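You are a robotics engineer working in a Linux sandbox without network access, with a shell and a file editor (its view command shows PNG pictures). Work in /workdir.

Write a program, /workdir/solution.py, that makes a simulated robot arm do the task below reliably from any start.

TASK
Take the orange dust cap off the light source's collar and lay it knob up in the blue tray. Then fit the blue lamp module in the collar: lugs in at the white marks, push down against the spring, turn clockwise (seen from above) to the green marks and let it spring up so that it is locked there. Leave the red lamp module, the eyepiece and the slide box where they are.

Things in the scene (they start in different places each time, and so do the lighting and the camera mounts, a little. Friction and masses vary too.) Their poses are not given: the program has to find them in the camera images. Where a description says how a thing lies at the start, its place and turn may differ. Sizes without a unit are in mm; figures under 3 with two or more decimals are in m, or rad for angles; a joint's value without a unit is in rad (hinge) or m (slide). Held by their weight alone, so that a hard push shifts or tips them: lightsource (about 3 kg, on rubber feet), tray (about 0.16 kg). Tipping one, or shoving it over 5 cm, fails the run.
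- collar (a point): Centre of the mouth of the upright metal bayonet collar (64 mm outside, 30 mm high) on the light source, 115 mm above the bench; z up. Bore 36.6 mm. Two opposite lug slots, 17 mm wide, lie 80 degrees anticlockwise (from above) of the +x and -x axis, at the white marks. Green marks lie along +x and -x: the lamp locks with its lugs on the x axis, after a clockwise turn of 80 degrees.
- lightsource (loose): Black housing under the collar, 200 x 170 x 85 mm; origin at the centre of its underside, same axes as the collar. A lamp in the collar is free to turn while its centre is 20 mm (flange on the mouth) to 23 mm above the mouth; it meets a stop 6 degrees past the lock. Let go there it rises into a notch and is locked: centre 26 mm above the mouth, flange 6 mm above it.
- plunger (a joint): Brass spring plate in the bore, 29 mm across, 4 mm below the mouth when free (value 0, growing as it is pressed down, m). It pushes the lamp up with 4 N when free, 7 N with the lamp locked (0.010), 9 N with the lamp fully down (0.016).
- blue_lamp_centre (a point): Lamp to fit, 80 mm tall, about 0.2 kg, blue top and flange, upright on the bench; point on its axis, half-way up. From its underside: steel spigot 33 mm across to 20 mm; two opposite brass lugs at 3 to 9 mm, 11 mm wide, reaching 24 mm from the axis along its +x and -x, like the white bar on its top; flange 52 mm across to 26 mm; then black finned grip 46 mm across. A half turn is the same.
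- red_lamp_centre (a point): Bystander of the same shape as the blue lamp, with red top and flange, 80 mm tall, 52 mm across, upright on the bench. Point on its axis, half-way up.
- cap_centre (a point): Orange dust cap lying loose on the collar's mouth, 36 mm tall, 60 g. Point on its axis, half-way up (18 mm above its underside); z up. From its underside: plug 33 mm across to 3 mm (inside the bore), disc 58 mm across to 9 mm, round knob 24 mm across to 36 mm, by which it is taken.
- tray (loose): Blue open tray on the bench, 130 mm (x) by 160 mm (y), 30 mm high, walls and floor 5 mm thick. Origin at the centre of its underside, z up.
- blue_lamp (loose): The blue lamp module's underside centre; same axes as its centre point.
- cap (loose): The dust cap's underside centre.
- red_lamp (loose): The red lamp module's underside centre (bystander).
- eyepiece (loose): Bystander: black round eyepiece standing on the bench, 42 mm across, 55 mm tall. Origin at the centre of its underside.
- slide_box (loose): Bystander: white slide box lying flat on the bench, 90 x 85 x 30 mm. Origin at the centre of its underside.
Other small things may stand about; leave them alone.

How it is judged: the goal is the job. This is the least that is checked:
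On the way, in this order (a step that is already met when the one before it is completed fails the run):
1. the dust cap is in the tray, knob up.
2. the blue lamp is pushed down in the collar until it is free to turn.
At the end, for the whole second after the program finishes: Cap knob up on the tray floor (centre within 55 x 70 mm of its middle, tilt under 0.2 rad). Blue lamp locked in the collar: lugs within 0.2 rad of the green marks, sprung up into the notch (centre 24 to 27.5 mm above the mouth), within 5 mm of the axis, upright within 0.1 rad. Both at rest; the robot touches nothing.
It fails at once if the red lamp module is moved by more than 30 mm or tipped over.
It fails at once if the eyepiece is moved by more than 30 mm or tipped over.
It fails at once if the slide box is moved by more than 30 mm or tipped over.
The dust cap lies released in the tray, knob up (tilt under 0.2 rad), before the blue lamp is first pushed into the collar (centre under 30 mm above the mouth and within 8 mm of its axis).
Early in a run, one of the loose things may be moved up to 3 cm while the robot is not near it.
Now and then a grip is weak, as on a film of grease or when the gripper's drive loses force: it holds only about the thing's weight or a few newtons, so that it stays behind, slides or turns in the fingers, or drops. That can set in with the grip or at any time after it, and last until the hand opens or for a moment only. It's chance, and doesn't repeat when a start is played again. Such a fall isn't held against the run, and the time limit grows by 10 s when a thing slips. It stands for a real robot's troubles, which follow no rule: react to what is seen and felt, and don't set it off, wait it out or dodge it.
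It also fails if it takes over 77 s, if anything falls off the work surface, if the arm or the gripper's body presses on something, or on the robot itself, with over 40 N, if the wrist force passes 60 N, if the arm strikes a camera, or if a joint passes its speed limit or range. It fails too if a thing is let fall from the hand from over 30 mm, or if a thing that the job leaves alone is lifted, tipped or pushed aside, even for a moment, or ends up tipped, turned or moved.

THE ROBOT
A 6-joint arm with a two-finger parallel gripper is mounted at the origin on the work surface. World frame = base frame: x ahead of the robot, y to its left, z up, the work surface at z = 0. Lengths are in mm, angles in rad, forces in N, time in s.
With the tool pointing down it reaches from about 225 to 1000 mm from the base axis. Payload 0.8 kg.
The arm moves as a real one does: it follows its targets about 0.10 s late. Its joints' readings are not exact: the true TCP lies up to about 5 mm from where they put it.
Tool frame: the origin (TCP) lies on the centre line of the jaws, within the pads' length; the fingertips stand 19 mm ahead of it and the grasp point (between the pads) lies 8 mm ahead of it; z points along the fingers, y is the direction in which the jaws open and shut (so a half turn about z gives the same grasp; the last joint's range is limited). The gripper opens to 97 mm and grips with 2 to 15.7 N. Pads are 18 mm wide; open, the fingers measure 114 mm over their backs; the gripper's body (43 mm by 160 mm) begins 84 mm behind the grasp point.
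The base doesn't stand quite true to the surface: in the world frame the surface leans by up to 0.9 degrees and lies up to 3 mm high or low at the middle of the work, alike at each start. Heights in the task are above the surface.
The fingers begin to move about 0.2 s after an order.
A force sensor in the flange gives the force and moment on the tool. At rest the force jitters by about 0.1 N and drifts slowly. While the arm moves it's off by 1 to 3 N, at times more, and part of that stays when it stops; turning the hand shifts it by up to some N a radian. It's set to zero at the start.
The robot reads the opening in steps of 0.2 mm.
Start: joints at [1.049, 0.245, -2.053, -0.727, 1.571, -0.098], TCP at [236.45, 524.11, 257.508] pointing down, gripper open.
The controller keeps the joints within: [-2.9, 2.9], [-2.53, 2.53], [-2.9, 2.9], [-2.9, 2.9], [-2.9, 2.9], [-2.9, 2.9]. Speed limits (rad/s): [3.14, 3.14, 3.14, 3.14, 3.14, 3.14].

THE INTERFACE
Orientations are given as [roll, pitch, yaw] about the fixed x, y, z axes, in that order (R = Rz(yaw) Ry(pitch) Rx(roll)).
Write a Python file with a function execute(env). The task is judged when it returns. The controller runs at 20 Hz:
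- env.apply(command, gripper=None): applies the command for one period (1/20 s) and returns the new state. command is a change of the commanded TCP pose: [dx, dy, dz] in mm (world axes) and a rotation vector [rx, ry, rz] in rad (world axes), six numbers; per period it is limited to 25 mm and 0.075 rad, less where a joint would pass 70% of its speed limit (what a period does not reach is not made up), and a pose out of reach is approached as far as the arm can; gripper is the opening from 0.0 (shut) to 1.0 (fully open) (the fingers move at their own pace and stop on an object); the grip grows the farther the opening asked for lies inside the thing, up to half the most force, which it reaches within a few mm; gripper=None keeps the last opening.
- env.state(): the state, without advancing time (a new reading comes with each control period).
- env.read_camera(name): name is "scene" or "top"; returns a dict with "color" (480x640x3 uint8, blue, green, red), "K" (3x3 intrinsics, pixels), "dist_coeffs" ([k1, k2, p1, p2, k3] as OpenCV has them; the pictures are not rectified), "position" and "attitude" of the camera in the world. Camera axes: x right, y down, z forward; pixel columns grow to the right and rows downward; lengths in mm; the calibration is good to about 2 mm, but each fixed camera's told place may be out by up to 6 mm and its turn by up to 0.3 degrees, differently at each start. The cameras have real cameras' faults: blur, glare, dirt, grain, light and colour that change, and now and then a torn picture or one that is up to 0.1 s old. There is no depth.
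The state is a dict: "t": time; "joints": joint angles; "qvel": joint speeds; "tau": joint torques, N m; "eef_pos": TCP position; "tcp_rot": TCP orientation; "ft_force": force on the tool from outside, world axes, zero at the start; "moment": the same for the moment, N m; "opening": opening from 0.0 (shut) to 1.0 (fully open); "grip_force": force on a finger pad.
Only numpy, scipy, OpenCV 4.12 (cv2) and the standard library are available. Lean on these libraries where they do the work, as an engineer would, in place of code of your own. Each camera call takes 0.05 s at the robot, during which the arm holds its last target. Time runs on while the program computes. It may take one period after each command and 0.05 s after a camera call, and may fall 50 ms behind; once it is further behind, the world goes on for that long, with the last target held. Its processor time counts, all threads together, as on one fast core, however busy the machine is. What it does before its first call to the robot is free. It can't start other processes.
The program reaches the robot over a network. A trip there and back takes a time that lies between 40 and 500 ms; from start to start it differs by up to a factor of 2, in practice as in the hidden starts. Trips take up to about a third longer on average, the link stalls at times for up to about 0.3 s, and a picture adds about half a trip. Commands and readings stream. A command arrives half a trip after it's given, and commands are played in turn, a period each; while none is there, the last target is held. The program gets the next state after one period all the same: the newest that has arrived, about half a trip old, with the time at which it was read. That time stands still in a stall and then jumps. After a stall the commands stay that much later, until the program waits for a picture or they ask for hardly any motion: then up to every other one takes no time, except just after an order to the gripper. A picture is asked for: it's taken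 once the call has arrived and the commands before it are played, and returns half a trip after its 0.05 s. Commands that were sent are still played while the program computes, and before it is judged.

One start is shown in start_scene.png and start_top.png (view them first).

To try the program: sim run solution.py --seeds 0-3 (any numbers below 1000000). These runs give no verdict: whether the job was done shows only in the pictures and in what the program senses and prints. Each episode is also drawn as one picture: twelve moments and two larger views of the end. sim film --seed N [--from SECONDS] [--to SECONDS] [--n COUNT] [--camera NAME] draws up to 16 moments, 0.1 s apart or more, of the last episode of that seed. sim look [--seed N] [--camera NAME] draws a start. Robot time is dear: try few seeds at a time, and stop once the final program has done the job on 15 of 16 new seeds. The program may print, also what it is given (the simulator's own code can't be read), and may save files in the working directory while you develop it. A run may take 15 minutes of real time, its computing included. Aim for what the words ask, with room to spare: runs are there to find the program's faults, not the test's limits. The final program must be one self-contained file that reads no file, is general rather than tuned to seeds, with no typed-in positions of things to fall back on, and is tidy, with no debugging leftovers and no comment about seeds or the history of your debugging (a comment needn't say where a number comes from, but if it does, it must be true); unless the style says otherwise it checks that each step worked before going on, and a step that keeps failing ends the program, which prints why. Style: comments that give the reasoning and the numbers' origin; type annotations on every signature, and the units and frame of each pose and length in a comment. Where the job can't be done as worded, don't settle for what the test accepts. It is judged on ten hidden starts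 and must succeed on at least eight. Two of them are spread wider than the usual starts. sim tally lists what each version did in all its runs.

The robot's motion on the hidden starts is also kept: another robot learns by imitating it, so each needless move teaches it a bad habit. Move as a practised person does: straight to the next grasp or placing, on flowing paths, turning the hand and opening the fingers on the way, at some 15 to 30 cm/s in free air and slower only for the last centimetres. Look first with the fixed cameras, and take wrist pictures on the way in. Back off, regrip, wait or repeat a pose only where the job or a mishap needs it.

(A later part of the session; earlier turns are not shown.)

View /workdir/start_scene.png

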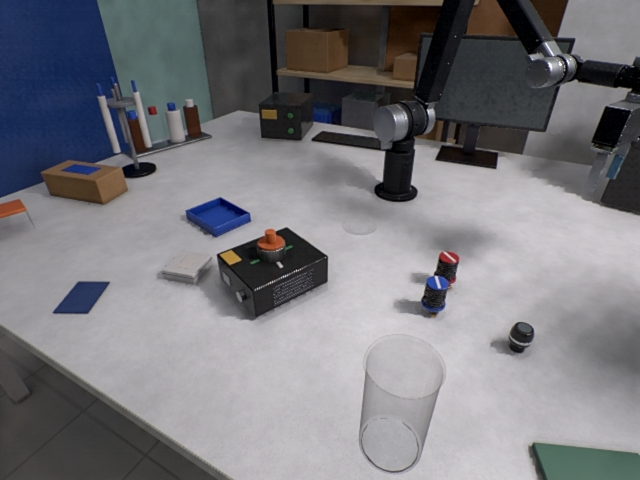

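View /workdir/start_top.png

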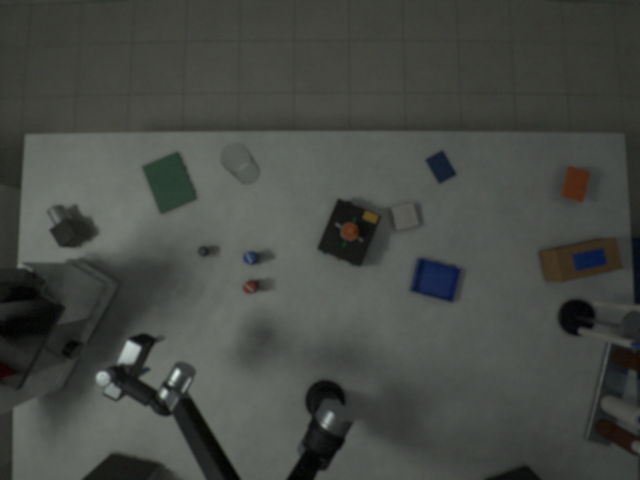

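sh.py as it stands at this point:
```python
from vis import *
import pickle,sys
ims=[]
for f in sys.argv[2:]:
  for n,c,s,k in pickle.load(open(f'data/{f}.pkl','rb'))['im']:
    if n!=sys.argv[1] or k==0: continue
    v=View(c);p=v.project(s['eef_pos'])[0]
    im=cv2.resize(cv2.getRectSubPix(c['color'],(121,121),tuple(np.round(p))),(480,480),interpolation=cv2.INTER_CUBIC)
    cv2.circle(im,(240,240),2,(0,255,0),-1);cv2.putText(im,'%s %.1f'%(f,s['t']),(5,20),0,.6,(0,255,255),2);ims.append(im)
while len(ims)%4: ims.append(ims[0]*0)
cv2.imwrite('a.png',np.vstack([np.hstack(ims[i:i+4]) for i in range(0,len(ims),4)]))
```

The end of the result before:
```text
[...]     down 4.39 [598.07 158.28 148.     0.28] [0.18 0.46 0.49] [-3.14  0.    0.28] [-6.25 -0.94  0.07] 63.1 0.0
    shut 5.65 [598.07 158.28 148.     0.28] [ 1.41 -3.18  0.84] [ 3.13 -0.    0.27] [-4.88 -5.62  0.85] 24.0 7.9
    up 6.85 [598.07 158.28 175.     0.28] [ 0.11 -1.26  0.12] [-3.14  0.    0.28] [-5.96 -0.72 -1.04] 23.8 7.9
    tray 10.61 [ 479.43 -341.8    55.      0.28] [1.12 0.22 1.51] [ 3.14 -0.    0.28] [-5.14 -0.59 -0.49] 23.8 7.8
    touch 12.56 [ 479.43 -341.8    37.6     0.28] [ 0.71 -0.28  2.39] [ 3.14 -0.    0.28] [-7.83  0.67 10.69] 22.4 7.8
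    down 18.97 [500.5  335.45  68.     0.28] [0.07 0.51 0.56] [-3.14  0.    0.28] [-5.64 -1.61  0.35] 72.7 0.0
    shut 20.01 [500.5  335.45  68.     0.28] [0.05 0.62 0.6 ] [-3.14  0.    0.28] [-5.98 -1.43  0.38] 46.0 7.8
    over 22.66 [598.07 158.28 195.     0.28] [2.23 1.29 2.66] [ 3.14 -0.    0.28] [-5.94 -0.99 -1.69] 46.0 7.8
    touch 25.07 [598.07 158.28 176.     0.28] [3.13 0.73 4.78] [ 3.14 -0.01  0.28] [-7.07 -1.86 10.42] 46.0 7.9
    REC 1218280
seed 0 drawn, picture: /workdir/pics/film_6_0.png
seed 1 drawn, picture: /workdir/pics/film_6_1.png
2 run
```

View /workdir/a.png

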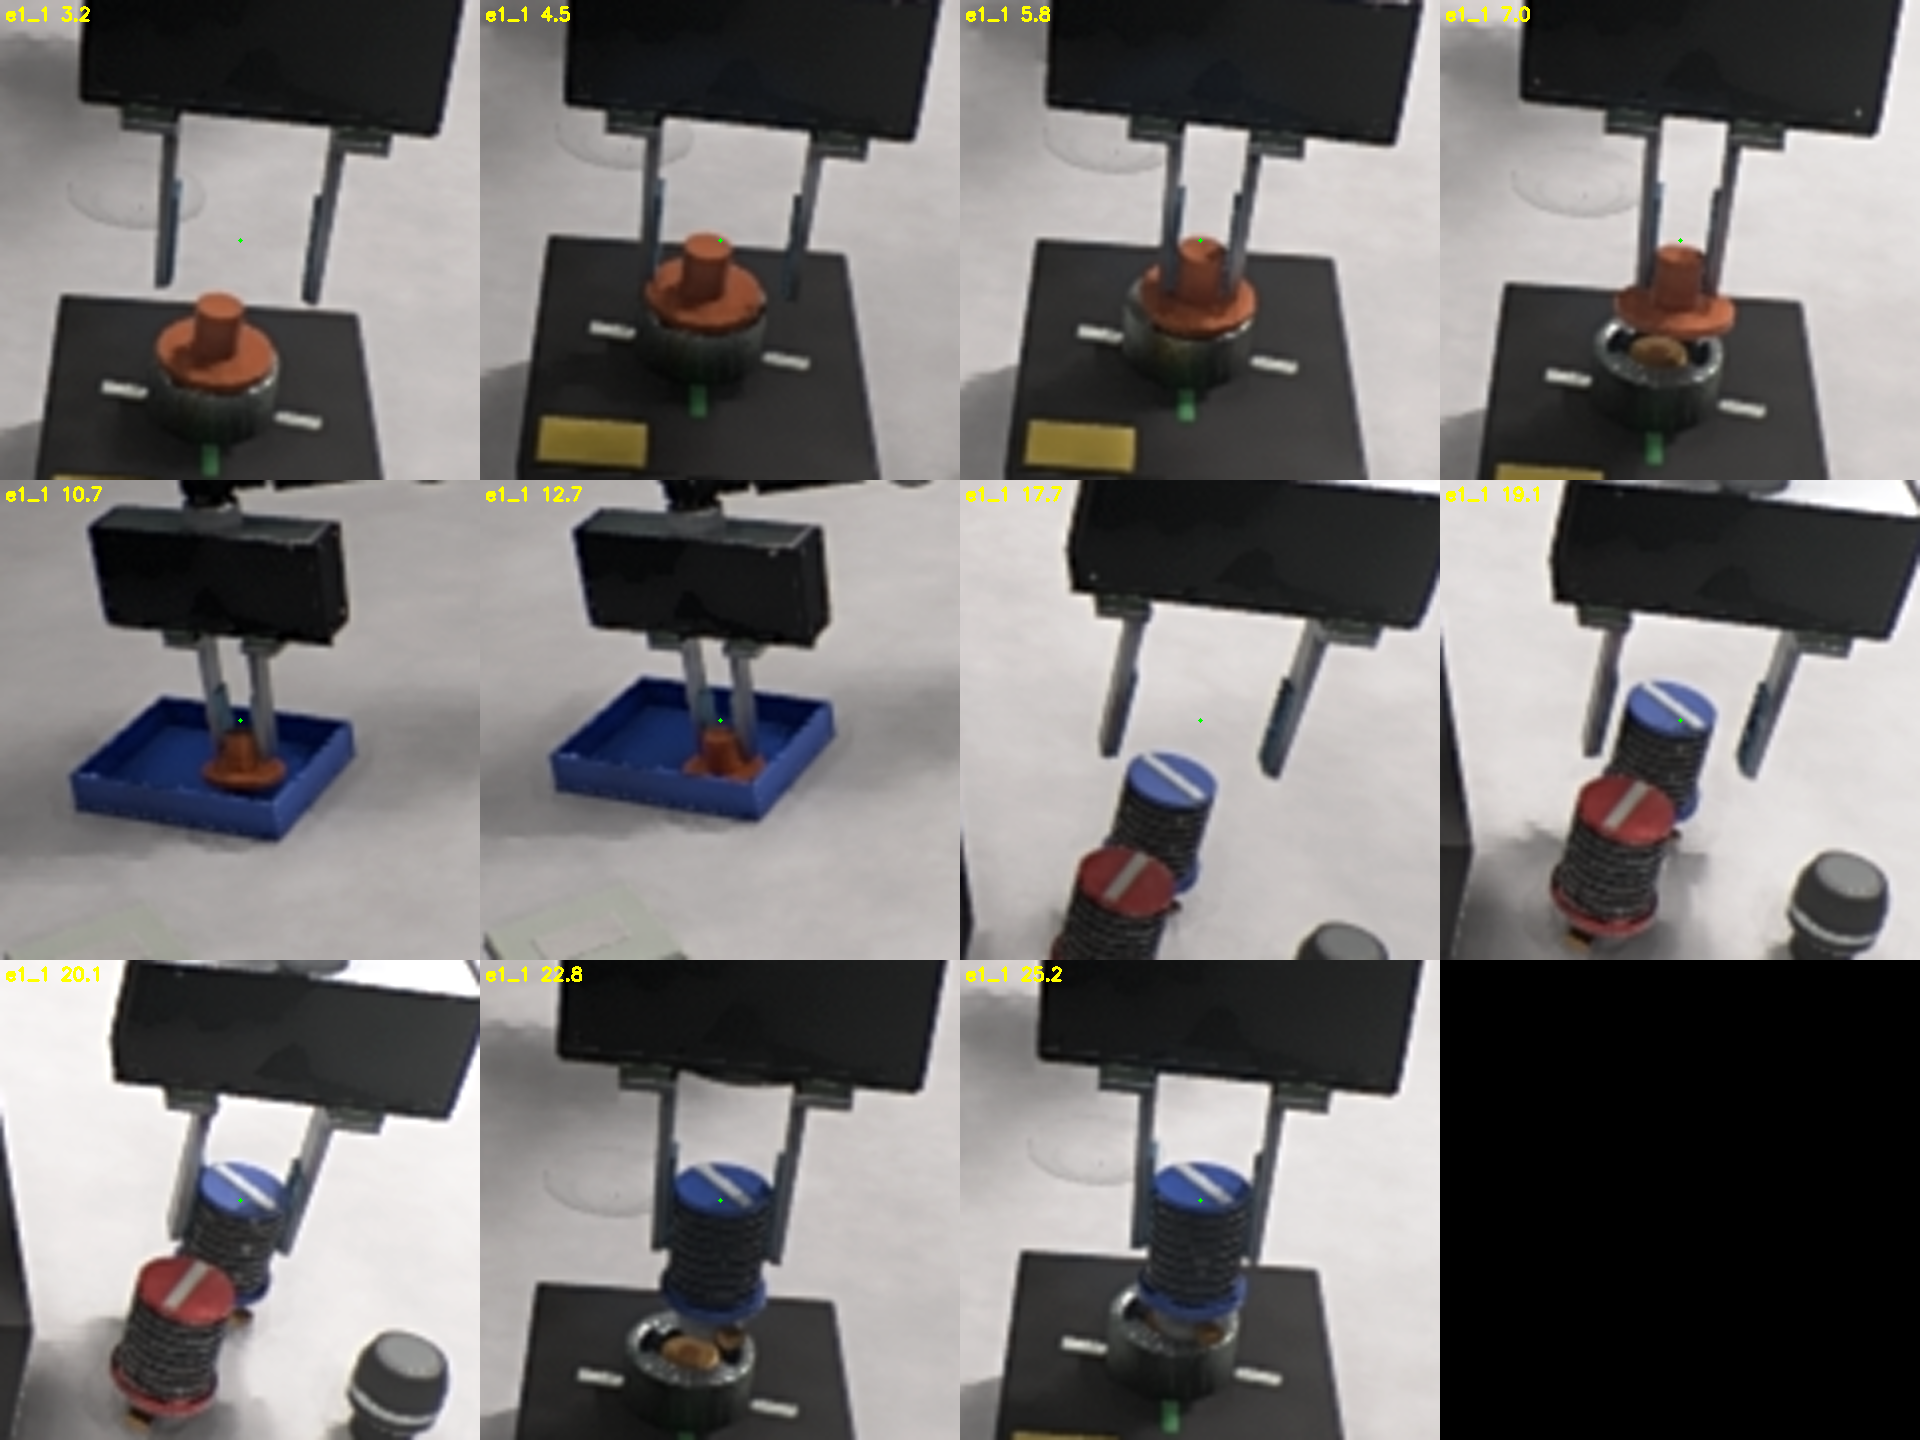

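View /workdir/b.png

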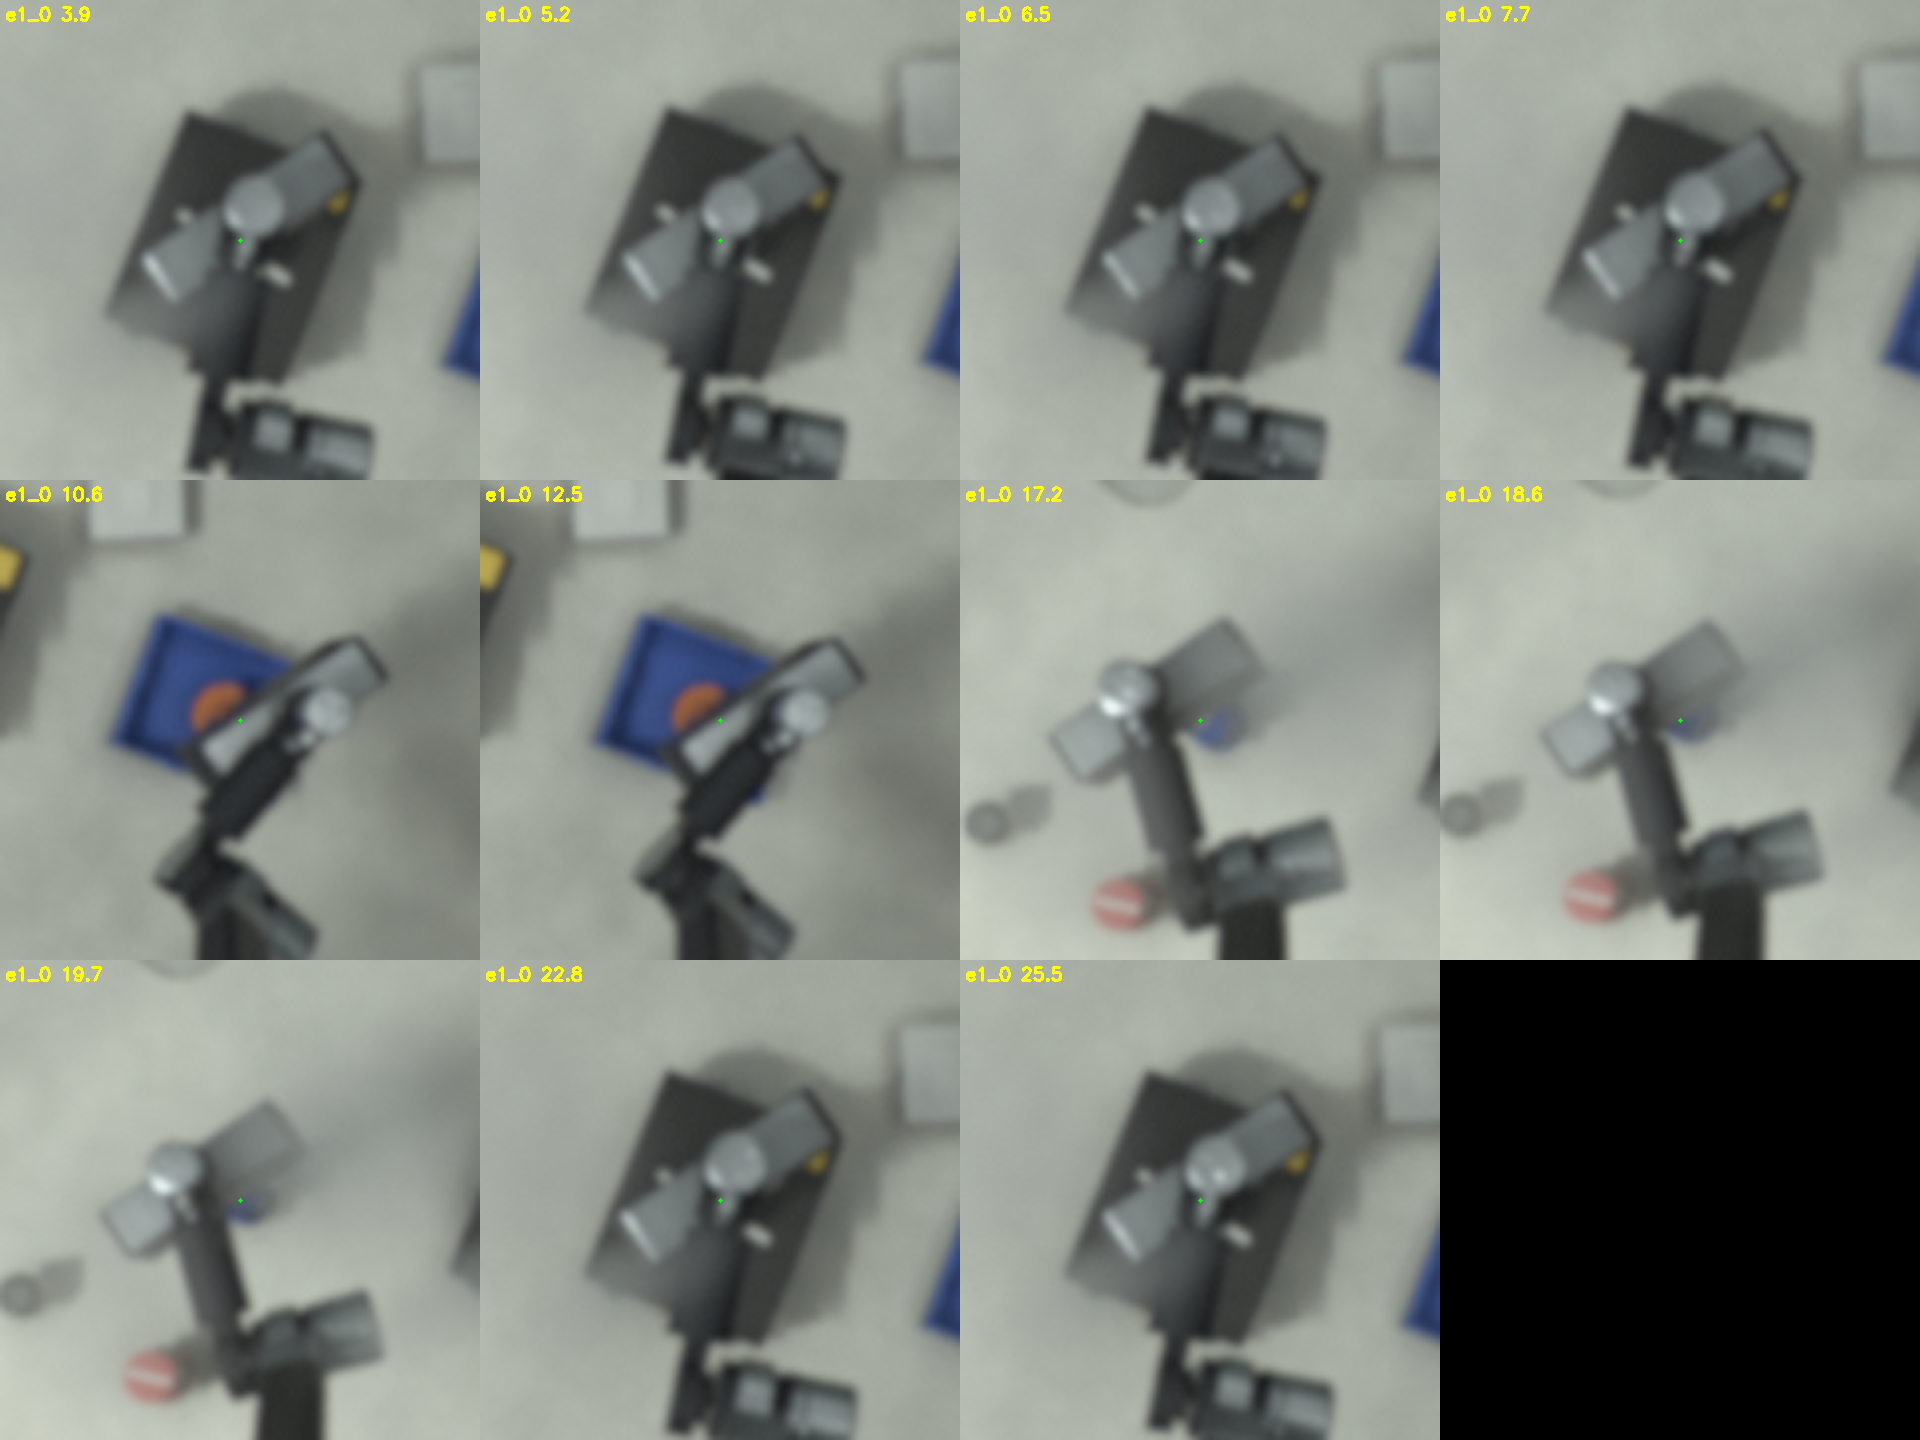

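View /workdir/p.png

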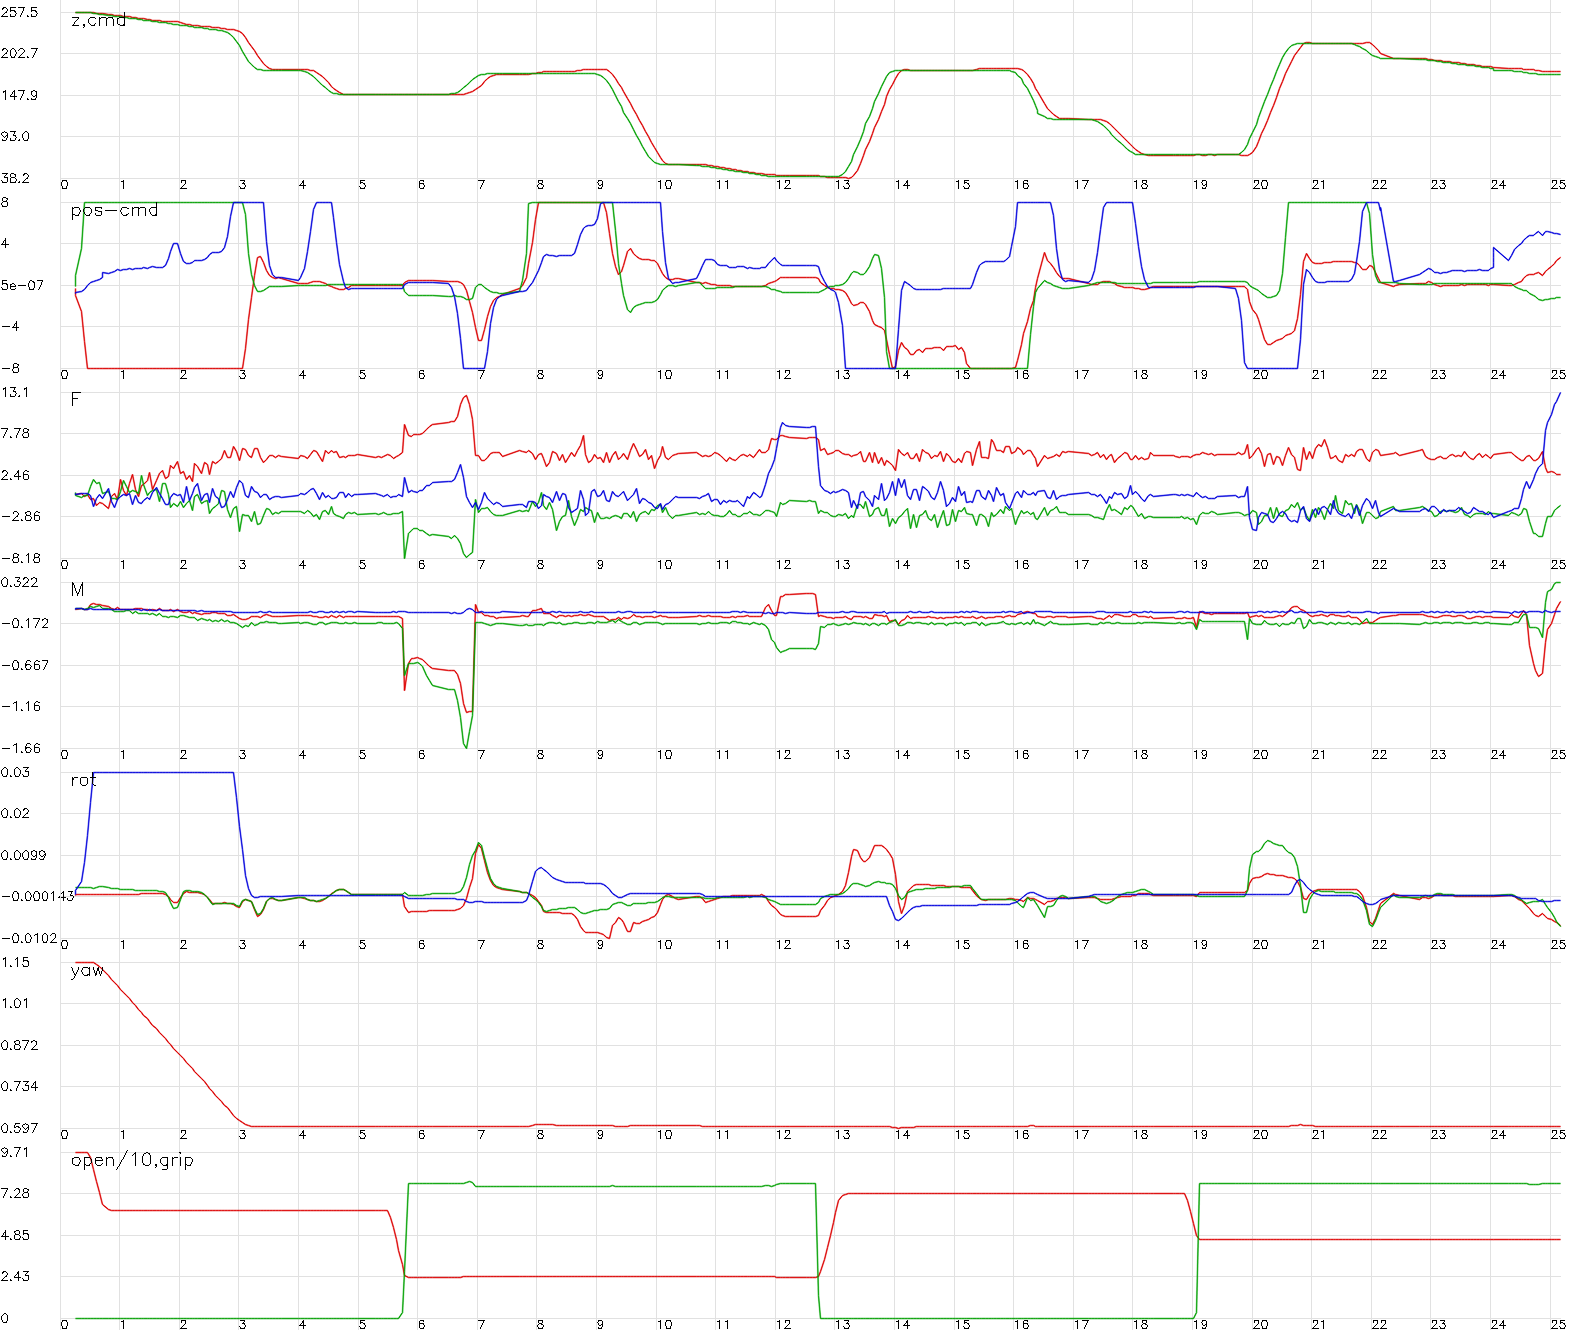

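```bash
cd /workdir; mkdir -p looks; for s in $(seq 10 39); do f=$(sim look --seed $s --camera top | awk '{print $2}'); cp $f looks/top_$s.png; done
python3 -c "
import cv2,numpy as np
I=[cv2.imread(f'looks/top_{s}.png')[130:350,150:520] for s in range(10,40)]
cv2.imwrite('b.png',np.vstack([np.hstack(I[i:i+5]) for i in range(0,30,5)]))"
python3 sh.py scene e1_0
```

View /workdir/b.png

View /workdir/a.png

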